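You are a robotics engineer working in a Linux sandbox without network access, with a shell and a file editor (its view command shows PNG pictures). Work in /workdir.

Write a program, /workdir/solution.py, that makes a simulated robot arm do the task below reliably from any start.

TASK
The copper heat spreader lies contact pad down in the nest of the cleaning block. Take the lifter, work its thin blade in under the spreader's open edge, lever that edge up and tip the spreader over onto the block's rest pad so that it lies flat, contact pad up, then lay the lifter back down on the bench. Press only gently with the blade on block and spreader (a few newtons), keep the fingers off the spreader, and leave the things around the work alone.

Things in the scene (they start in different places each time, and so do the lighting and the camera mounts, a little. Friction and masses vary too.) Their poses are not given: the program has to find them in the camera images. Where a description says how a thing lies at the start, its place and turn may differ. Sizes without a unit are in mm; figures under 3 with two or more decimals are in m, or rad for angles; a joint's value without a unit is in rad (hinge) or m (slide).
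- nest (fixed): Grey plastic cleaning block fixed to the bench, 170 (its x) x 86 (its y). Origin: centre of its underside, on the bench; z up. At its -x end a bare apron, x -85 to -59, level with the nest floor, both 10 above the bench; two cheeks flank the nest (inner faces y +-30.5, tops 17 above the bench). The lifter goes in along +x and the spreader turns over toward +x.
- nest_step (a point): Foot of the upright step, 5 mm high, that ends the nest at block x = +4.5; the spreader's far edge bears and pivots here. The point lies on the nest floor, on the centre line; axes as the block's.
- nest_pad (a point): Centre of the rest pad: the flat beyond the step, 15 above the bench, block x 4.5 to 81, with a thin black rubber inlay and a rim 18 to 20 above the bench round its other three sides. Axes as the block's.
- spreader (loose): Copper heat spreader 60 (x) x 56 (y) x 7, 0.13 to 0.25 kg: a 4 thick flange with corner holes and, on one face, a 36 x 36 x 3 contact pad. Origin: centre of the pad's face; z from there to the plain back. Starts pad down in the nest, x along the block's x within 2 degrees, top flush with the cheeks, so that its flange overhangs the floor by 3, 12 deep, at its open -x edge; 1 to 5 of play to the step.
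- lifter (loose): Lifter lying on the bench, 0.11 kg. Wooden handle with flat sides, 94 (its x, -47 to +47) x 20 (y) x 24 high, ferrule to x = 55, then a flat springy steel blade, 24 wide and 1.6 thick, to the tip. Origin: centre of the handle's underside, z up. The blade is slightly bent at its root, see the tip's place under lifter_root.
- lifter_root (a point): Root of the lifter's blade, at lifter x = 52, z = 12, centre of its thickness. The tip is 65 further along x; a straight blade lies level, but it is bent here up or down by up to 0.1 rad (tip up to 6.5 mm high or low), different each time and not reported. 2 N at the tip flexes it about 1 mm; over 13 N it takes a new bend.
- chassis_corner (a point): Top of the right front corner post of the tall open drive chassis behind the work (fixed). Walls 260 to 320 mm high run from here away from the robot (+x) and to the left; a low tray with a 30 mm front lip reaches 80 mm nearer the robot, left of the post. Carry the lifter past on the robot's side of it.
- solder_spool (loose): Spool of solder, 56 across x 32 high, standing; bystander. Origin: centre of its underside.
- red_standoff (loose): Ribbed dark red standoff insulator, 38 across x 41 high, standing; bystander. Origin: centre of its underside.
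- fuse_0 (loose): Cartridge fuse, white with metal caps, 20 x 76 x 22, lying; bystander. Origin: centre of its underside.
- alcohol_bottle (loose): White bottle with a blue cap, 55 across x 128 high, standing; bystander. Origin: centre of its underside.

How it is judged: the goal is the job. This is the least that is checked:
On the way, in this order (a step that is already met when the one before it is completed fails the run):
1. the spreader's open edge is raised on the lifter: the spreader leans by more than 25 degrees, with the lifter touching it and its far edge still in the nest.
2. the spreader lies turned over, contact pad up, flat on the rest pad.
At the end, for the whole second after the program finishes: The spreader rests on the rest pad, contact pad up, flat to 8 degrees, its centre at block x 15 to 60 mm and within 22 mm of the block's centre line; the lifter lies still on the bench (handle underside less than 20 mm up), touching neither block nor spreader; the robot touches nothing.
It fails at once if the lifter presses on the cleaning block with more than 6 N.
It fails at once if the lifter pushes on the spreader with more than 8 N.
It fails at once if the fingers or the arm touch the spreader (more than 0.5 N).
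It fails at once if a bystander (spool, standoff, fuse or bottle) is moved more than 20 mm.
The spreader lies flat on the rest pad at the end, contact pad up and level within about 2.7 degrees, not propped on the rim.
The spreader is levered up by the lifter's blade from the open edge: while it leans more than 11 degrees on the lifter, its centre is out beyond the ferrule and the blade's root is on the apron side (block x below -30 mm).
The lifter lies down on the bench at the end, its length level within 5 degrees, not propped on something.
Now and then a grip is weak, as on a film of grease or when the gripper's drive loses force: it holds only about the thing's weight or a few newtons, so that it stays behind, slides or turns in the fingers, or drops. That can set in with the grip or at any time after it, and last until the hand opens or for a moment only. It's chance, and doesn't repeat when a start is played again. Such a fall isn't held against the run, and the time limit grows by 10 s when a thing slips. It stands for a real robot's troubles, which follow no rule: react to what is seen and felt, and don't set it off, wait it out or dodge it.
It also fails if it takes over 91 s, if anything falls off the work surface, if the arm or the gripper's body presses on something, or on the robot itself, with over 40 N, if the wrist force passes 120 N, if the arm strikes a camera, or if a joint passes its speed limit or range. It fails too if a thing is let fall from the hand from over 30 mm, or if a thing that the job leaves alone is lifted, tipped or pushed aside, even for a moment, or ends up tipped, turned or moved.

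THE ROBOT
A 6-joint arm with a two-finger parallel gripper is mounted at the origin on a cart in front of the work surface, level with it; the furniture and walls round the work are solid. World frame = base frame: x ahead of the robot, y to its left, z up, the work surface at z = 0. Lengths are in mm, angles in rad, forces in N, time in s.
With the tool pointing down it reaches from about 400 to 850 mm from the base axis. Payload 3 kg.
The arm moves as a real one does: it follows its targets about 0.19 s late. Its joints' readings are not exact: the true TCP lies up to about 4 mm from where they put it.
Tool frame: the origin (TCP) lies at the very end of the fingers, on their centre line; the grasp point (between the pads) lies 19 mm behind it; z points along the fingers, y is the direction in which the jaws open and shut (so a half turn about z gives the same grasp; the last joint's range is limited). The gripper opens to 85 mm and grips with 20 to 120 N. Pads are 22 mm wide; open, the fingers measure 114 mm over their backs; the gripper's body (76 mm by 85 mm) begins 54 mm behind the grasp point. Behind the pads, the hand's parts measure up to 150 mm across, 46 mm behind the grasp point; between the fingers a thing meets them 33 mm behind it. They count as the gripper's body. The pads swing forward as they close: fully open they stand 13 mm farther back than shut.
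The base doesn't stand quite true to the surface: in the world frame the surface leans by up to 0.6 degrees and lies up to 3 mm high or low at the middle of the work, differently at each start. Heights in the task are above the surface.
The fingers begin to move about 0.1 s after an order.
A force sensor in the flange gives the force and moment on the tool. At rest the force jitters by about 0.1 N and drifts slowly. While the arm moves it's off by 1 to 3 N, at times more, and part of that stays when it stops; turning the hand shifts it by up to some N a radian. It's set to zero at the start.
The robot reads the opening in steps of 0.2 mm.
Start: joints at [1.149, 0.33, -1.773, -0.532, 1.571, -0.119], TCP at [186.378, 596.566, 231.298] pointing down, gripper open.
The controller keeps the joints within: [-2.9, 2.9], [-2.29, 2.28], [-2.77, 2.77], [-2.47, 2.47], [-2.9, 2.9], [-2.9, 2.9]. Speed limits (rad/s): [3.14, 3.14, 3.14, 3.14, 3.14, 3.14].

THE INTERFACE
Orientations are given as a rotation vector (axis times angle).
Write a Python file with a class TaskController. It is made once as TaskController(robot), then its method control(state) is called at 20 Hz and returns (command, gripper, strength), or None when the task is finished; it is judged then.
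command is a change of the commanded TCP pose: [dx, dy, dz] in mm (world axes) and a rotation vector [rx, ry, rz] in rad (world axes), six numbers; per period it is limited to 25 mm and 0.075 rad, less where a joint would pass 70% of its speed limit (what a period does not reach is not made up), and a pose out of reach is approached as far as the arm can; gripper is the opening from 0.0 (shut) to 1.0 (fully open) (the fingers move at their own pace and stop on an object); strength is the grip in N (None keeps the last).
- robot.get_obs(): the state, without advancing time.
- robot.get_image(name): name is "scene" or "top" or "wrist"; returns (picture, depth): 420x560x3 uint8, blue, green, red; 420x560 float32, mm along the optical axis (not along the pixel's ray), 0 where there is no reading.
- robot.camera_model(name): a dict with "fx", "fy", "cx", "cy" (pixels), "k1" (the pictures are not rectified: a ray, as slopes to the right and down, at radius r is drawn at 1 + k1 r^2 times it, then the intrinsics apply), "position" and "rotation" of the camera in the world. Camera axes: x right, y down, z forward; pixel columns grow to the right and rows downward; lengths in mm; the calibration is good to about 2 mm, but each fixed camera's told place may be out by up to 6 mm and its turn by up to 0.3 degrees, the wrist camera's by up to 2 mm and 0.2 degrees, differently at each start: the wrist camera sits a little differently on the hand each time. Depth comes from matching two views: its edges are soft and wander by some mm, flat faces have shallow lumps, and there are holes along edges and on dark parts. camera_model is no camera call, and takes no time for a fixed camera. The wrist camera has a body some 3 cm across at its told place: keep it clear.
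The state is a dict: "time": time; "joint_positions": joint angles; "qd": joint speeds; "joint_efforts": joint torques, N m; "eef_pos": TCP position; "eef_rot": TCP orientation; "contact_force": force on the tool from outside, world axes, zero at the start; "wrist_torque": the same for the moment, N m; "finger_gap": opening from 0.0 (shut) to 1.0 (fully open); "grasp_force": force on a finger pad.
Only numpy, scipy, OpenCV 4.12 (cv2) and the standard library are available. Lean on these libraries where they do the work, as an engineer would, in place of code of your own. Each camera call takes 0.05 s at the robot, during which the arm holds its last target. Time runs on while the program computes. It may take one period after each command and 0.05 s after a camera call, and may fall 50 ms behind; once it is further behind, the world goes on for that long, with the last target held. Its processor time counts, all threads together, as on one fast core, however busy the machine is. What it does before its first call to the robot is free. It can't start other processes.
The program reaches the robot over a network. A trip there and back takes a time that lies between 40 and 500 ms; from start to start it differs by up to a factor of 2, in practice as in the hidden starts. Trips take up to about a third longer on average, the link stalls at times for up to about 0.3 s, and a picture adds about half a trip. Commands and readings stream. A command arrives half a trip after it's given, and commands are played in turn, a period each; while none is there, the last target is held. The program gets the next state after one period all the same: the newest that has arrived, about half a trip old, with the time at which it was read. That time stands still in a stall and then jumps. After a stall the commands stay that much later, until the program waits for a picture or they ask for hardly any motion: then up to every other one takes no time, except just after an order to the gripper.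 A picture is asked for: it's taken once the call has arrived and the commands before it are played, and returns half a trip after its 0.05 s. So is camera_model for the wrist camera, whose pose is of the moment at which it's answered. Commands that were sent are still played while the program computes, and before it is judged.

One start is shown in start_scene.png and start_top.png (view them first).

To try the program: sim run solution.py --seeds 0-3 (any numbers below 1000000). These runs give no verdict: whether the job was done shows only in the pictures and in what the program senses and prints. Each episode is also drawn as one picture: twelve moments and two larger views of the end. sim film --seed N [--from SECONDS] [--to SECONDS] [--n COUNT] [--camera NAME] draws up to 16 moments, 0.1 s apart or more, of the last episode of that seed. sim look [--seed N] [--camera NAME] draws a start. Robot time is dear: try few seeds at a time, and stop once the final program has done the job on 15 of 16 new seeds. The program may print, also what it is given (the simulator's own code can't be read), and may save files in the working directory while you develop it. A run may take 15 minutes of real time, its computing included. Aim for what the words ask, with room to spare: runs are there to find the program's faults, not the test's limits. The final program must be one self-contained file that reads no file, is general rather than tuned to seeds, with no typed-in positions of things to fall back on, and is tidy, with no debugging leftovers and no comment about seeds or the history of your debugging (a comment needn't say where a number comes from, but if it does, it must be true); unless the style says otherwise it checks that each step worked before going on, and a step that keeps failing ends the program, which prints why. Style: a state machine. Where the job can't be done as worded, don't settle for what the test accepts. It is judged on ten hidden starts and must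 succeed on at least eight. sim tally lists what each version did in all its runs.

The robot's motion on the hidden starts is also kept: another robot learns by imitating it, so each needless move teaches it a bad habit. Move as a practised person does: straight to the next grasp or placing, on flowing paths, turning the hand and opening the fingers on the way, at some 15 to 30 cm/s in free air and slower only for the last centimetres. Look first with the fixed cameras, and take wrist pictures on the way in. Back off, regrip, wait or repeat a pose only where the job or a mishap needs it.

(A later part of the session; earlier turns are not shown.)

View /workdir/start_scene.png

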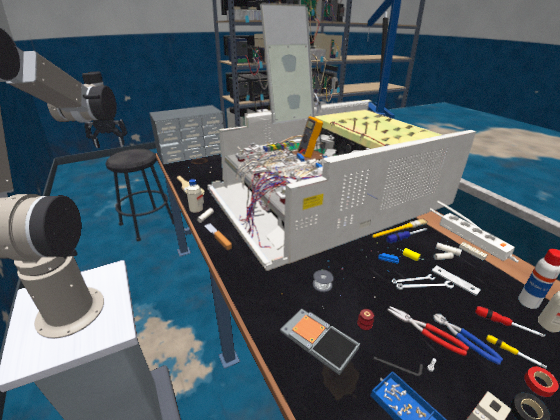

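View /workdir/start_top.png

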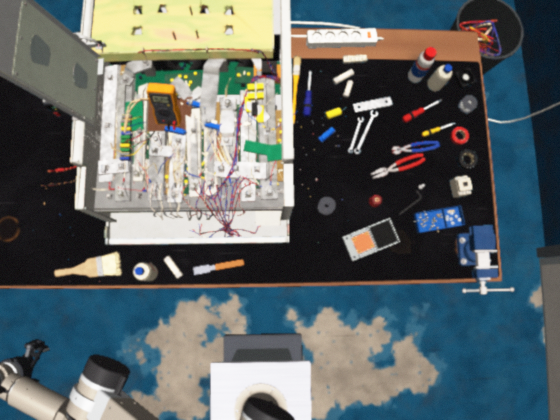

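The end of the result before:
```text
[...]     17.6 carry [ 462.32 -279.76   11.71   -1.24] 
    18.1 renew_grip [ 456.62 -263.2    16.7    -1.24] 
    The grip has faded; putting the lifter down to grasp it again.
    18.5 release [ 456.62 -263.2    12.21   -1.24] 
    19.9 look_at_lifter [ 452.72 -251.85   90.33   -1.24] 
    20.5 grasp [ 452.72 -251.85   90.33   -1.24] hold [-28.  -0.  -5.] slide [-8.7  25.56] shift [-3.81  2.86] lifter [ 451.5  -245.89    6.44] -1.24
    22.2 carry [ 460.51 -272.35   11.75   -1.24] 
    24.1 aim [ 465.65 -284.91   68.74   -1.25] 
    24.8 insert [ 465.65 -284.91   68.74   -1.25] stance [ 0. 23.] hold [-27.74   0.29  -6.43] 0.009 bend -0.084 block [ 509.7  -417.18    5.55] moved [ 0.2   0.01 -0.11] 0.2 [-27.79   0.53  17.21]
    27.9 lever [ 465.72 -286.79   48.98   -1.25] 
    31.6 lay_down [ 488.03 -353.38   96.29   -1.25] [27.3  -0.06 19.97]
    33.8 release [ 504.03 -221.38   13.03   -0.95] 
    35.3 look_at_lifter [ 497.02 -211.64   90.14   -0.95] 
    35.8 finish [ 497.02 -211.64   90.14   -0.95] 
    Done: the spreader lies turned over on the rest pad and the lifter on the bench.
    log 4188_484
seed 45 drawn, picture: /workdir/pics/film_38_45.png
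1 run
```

```bash
cd /workdir; sim run solution.py --seeds 100-107 | tee f1.txt | grep -v -e printed -e drawn
```

```text
seed 100: ran (22.18 s, 0.38 s of it while the program computed)
  peaks (forces smoothed over 0.04 s; joint_speed as a share of its limit): {'wrist_N': 9.42, 'joint_speed': 0.36}
    Done: the spreader lies turned over on the rest pad and the lifter on the bench.
seed 101: ran (22.72 s, 0.28 s of it while the program computed)
  peaks (forces smoothed over 0.04 s; joint_speed as a share of its limit): {'wrist_N': 9.18, 'joint_speed': 0.36}
    Done: the spreader lies turned over on the rest pad and the lifter on the bench.
seed 102: ran (22.01 s, 0.38 s of it while the program computed)
  peaks (forces smoothed over 0.04 s; joint_speed as a share of its limit): {'wrist_N': 8.7, 'joint_speed': 0.37}
    Done: the spreader lies turned over on the rest pad and the lifter on the bench.
seed 103: ran (35.23 s, 0.77 s of it while the program computed)
  peaks (forces smoothed over 0.04 s; joint_speed as a share of its limit): {'wrist_N': 15.54, 'joint_speed': 0.45}
    The grip has faded; putting the lifter down to grasp it again.
    The grip has faded; putting the lifter down to grasp it again.
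    The lifter has slipped in the fingers.
    The lifter is lost; looking for it.
    Done: the spreader lies turned over on the rest pad and the lifter on the bench.
seed 104: ran (22.87 s, 0.3 s of it while the program computed)
  peaks (forces smoothed over 0.04 s; joint_speed as a share of its limit): {'wrist_N': 9.74, 'joint_speed': 0.35}
    Done: the spreader lies turned over on the rest pad and the lifter on the bench.
seed 105: ran (21.31 s, 0.28 s of it while the program computed)
  peaks (forces smoothed over 0.04 s; joint_speed as a share of its limit): {'wrist_N': 8.77, 'joint_speed': 0.47}
    Done: the spreader lies turned over on the rest pad and the lifter on the bench.
seed 106: ran (21.72 s, 0.33 s of it while the program computed)
  peaks (forces smoothed over 0.04 s; joint_speed as a share of its limit): {'wrist_N': 9.71, 'joint_speed': 0.45}
    Done: the spreader lies turned over on the rest pad and the lifter on the bench.
seed 107: ran (33.66 s, 0.53 s of it while the program computed)
  peaks (forces smoothed over 0.04 s; joint_speed as a share of its limit): {'wrist_N': 14.55, 'joint_speed': 0.42}
    The lifter has slipped in the fingers.
    Done: the spreader lies turned over on the rest pad and the lifter on the bench.
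8 run
```

```bash
cd /workdir; grep drawn f1.txt; sim film --seed 103 --from 14 --to 30 --n 16 --camera wrist; sim film --seed 107 --from 6 --to 18 --n 16 --camera wrist; cat > ends.py <<'E'
import sys,re,cv2,numpy as np
t=[]
for s,p in re.findall(r'seed (\d+) drawn, picture: (\S+)',open(sys.argv[1]).read()):
    im=cv2.imread(p);a=cv2.resize(im[675+150:675+320,600+190:600+470],None,fx=2.4,fy=2.4,interpolation=2);cv2.putText(a,s,(5,25),0,.9,(0,255,255),2);t.append(a)
t+=[t[0]*0]*(-len(t)%3)
cv2.imwrite('o1.png',np.vstack([np.hstack(t[k:k+3]) for k in range(0,len(t),3)]))
E
python3 ends.py f1.txt
```

View /workdir/o1.png

```text
seed 100 drawn, picture: /workdir/pics/film_47_100.png
seed 101 drawn, picture: /workdir/pics/film_47_101.png
seed 102 drawn, picture: /workdir/pics/film_47_102.png
seed 103 drawn, picture: /workdir/pics/film_47_103.png
seed 104 drawn, picture: /workdir/pics/film_47_104.png
seed 105 drawn, picture: /workdir/pics/film_47_105.png
seed 106 drawn, picture: /workdir/pics/film_47_106.png
seed 107 drawn, picture: /workdir/pics/film_47_107.png
picture: /workdir/pics/part_0_103.png
picture: /workdir/pics/part_1_107.png
```

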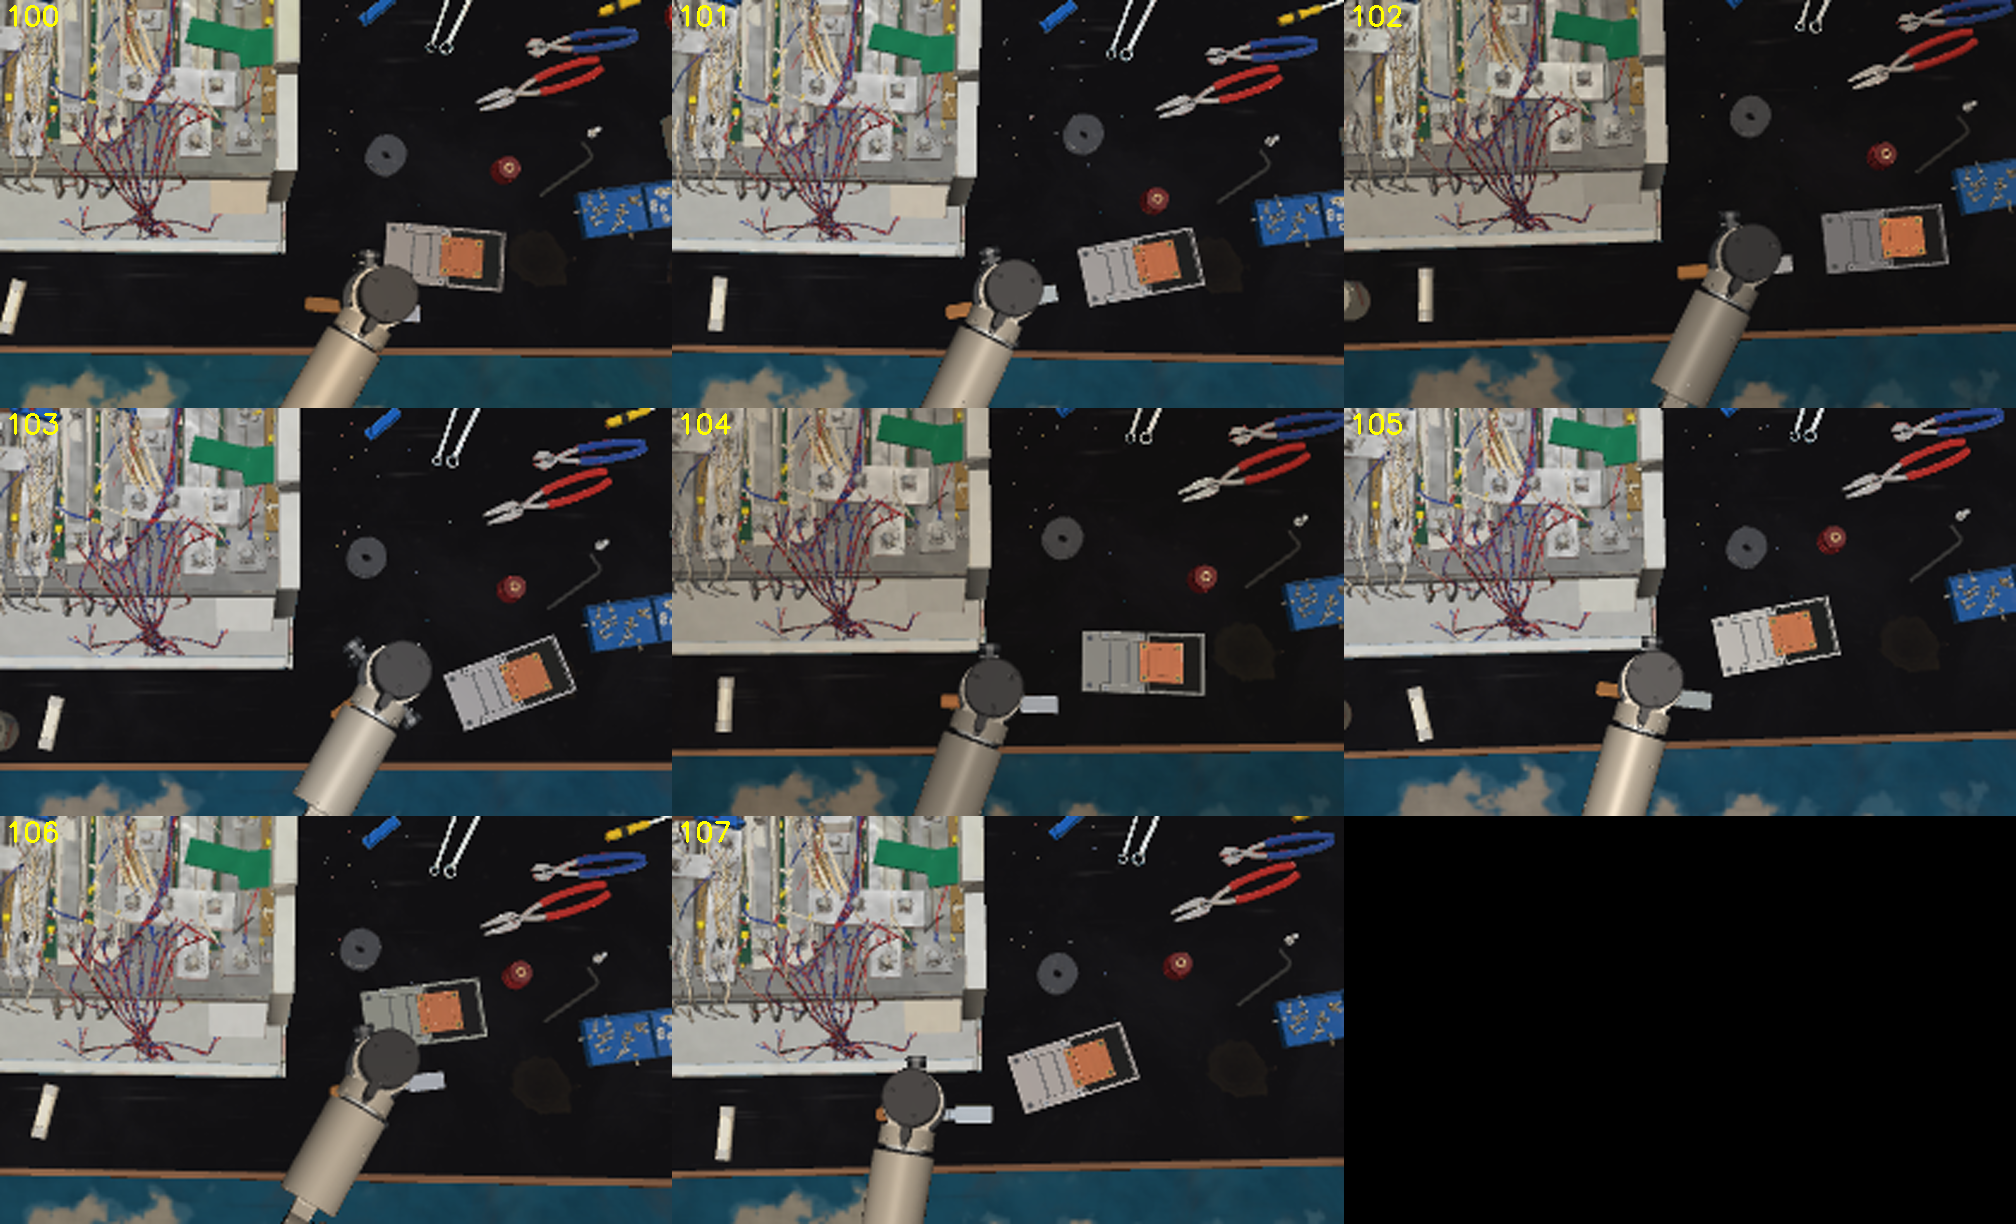

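View /workdir/pics/part_0_103.png

View /workdir/pics/part_1_107.png

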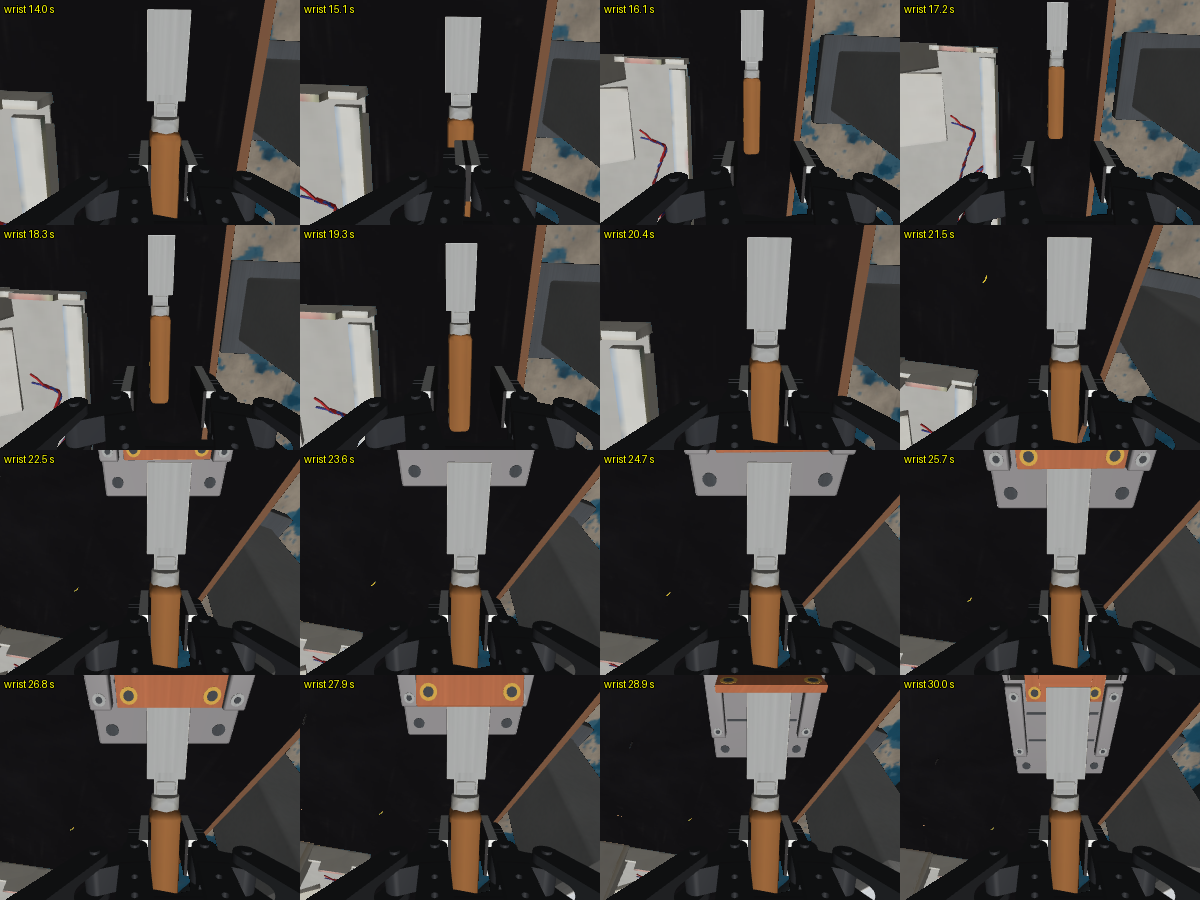

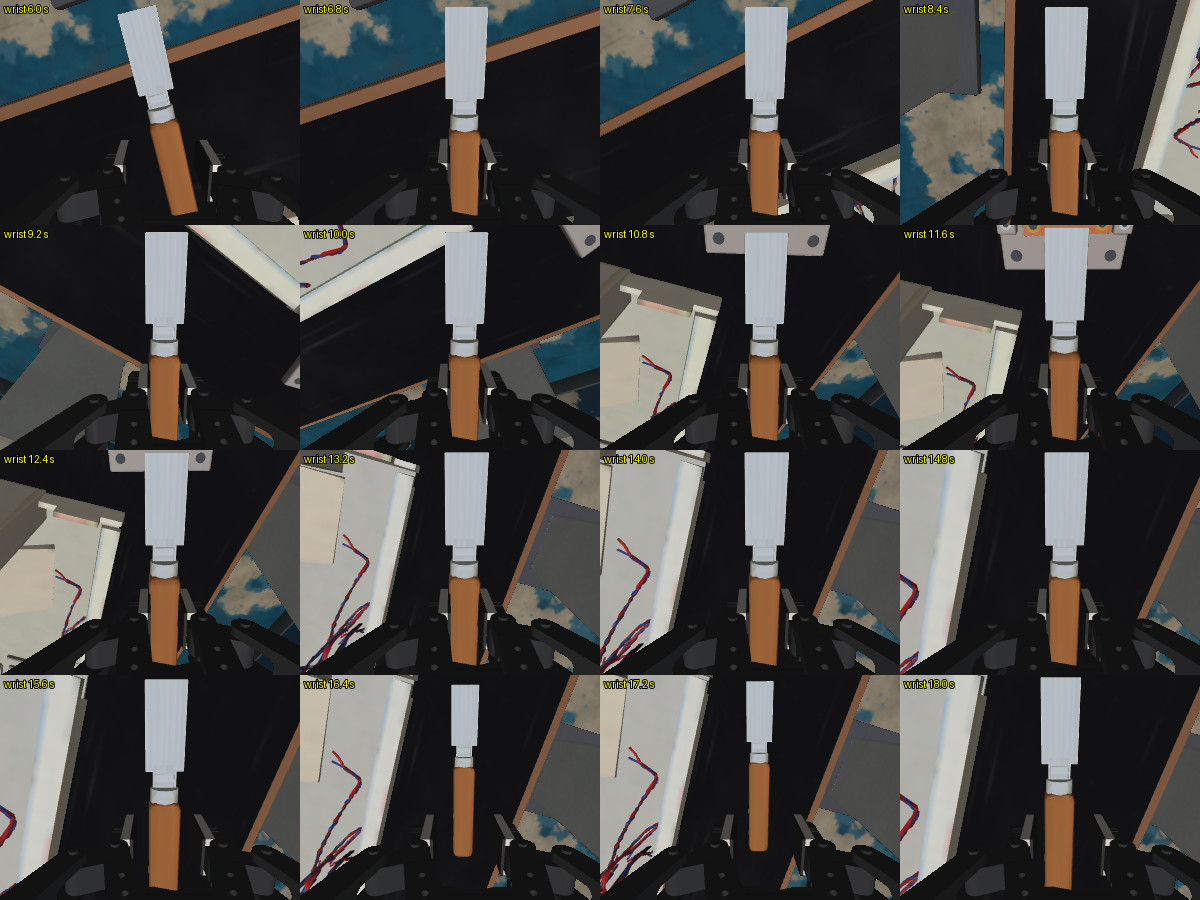

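```bash
cd /workdir; sim run solution.py --seeds 108-115 | tee f2.txt | grep -v -e printed -e drawn; python3 ends.py f2.txt; sim tally | tail -8
```

View /workdir/o1.png

```text
seed 108: ran (22.81 s, 0.33 s of it while the program computed)
  peaks (forces smoothed over 0.04 s; joint_speed as a share of its limit): {'wrist_N': 9.21, 'joint_speed': 0.34}
    Done: the spreader lies turned over on the rest pad and the lifter on the bench.
seed 109: ran (23.1 s, 0.38 s of it while the program computed)
  peaks (forces smoothed over 0.04 s; joint_speed as a share of its limit): {'wrist_N': 6.3, 'joint_speed': 0.34}
    Done: the spreader lies turned over on the rest pad and the lifter on the bench.
seed 110: ran (24.43 s, 0.36 s of it while the program computed)
  peaks (forces smoothed over 0.04 s; joint_speed as a share of its limit): {'wrist_N': 9.05, 'joint_speed': 0.32}
    Done: the spreader lies turned over on the rest pad and the lifter on the bench.
seed 111: ran (22.11 s, 0.39 s of it while the program computed)
  peaks (forces smoothed over 0.04 s; joint_speed as a share of its limit): {'wrist_N': 8.63, 'joint_speed': 0.37}
    Done: the spreader lies turned over on the rest pad and the lifter on the bench.
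seed 112: ran (22.98 s, 0.32 s of it while the program computed)
  peaks (forces smoothed over 0.04 s; joint_speed as a share of its limit): {'wrist_N': 9.65, 'joint_speed': 0.38}
    Done: the spreader lies turned over on the rest pad and the lifter on the bench.
seed 113: ran (22.89 s, 0.28 s of it while the program computed)
  peaks (forces smoothed over 0.04 s; joint_speed as a share of its limit): {'wrist_N': 9.67, 'joint_speed': 0.42}
    Done: the spreader lies turned over on the rest pad and the lifter on the bench.
seed 114: ran (23.78 s, 0.36 s of it while the program computed)
  peaks (forces smoothed over 0.04 s; joint_speed as a share of its limit): {'wrist_N': 9.11, 'joint_speed': 0.41}
    Done: the spreader lies turned over on the rest pad and the lifter on the bench.
seed 115: ran (22.81 s, 0.25 s of it while the program computed)
  peaks (forces smoothed over 0.04 s; joint_speed as a share of its limit): {'wrist_N': 7.44, 'joint_speed': 0.4}
    Done: the spreader lies turned over on the rest pad and the lifter on the bench.
8 run
version 8, injA.py: 1 runs, on seeds 40; peak wrist force 0 N, highest fall 0 mm, largest shift of a thing to be left alone 0 mm
version 9, injB.py: 1 runs, on seeds 41; peak wrist force 9 N, highest fall 44 mm, largest shift of a thing to be left alone 0 mm
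version 10, injA.py: 1 runs, on seeds 40; peak wrist force 9 N, highest fall 4 mm, largest shift of a thing to be left alone 0 mm
version 11, injD.py: 1 runs, on seeds 43; peak wrist force 14 N, highest fall 7 mm, largest shift of a thing to be left alone 0 mm
version 12, injC.py: 1 runs, on seeds 42; peak wrist force 15 N, highest fall 0 mm, largest shift of a thing to be left alone 0 mm
version 13, injC.py: 1 runs, on seeds 44; peak wrist force 10 N, highest fall 46 mm, largest shift of a thing to be left alone 0 mm
version 14, injE.py: 1 runs, on seeds 45; peak wrist force 14 N, highest fall 32 mm, largest shift of a thing to be left alone 0 mm
version 15, solution.py as it stands: 16 runs, on seeds 100-115; peak wrist force 16 N, highest fall 7 mm, largest shift of a thing to be left alone 0 mm
```

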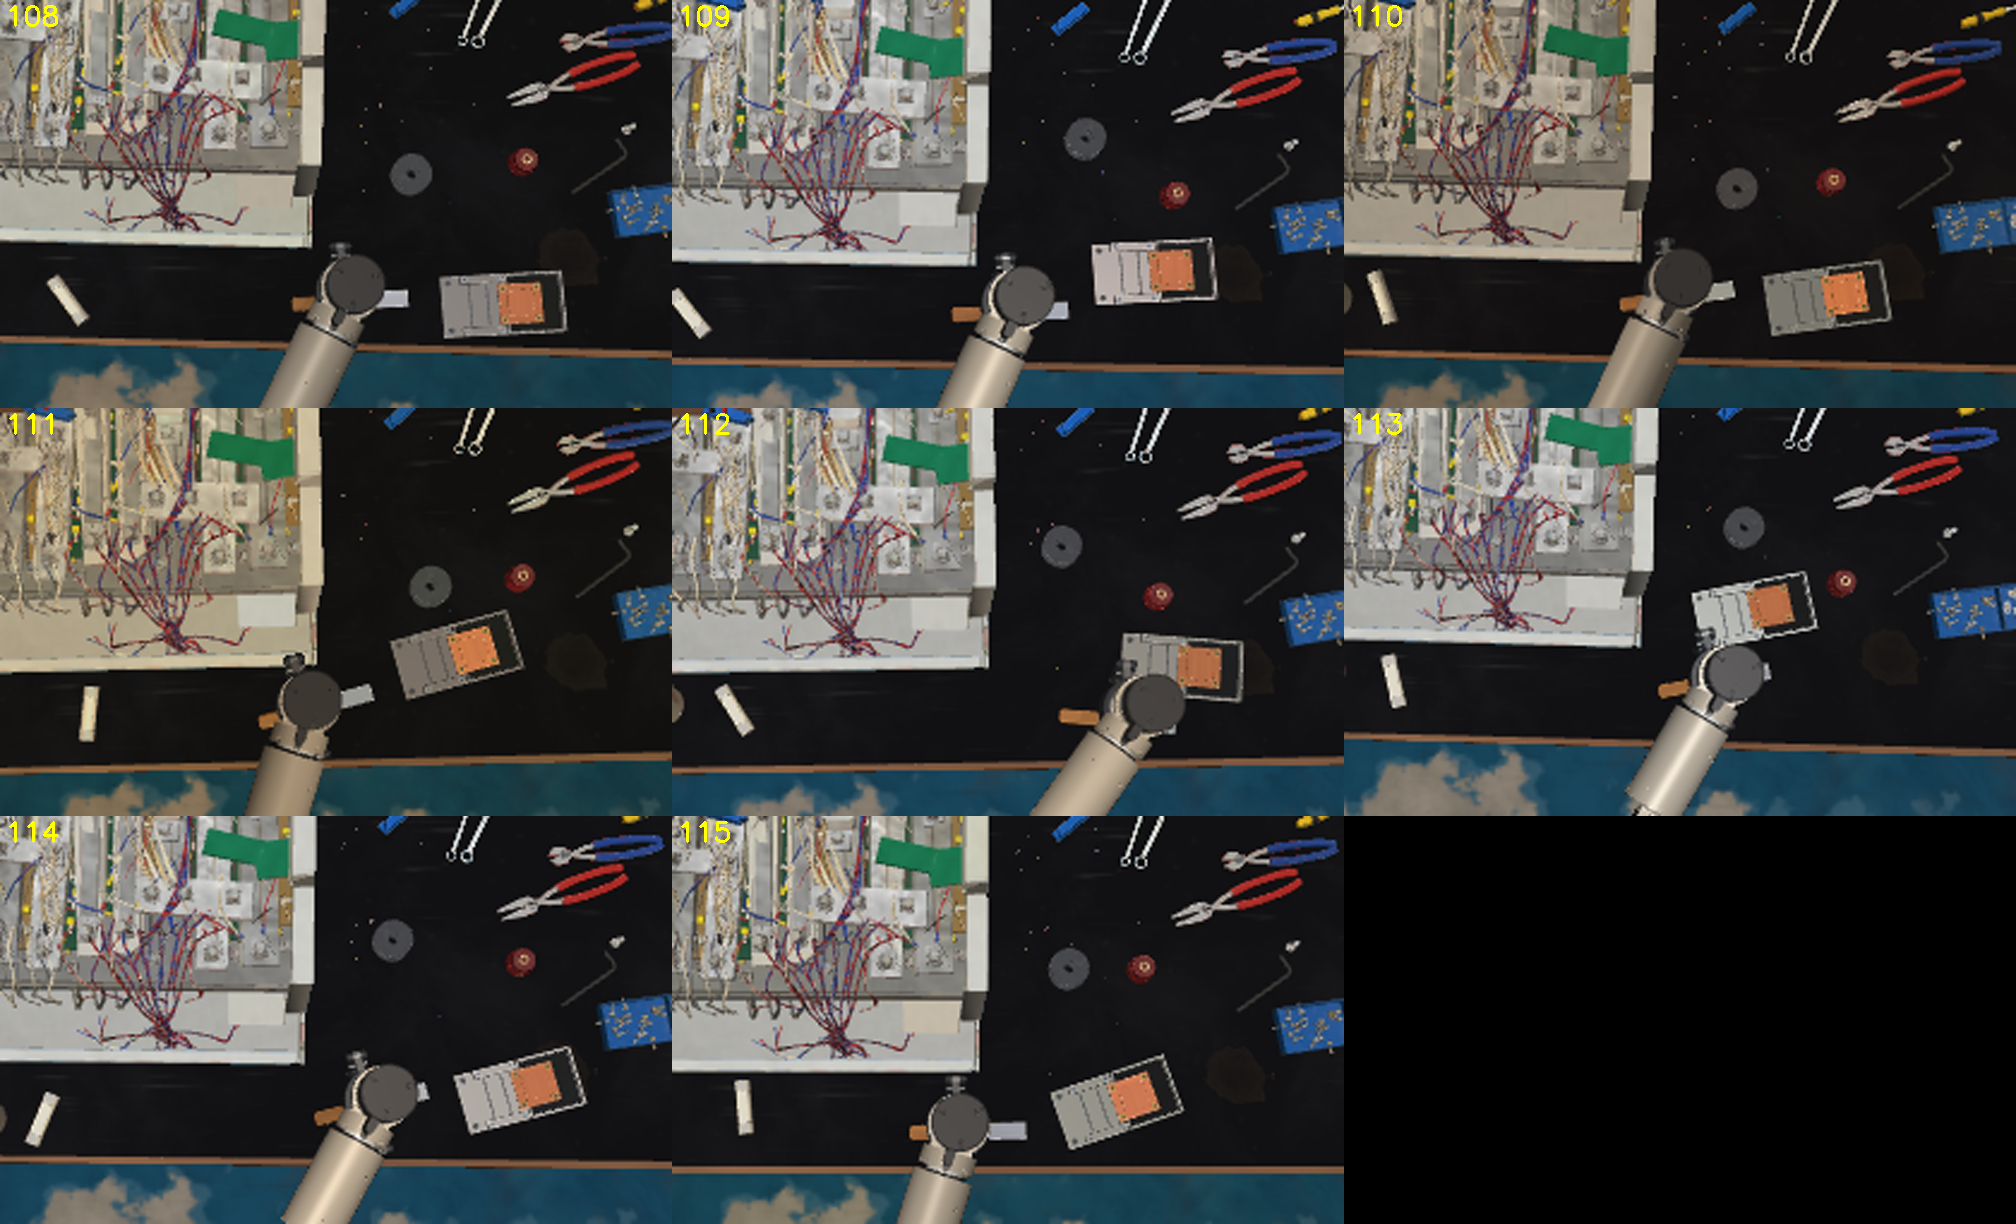

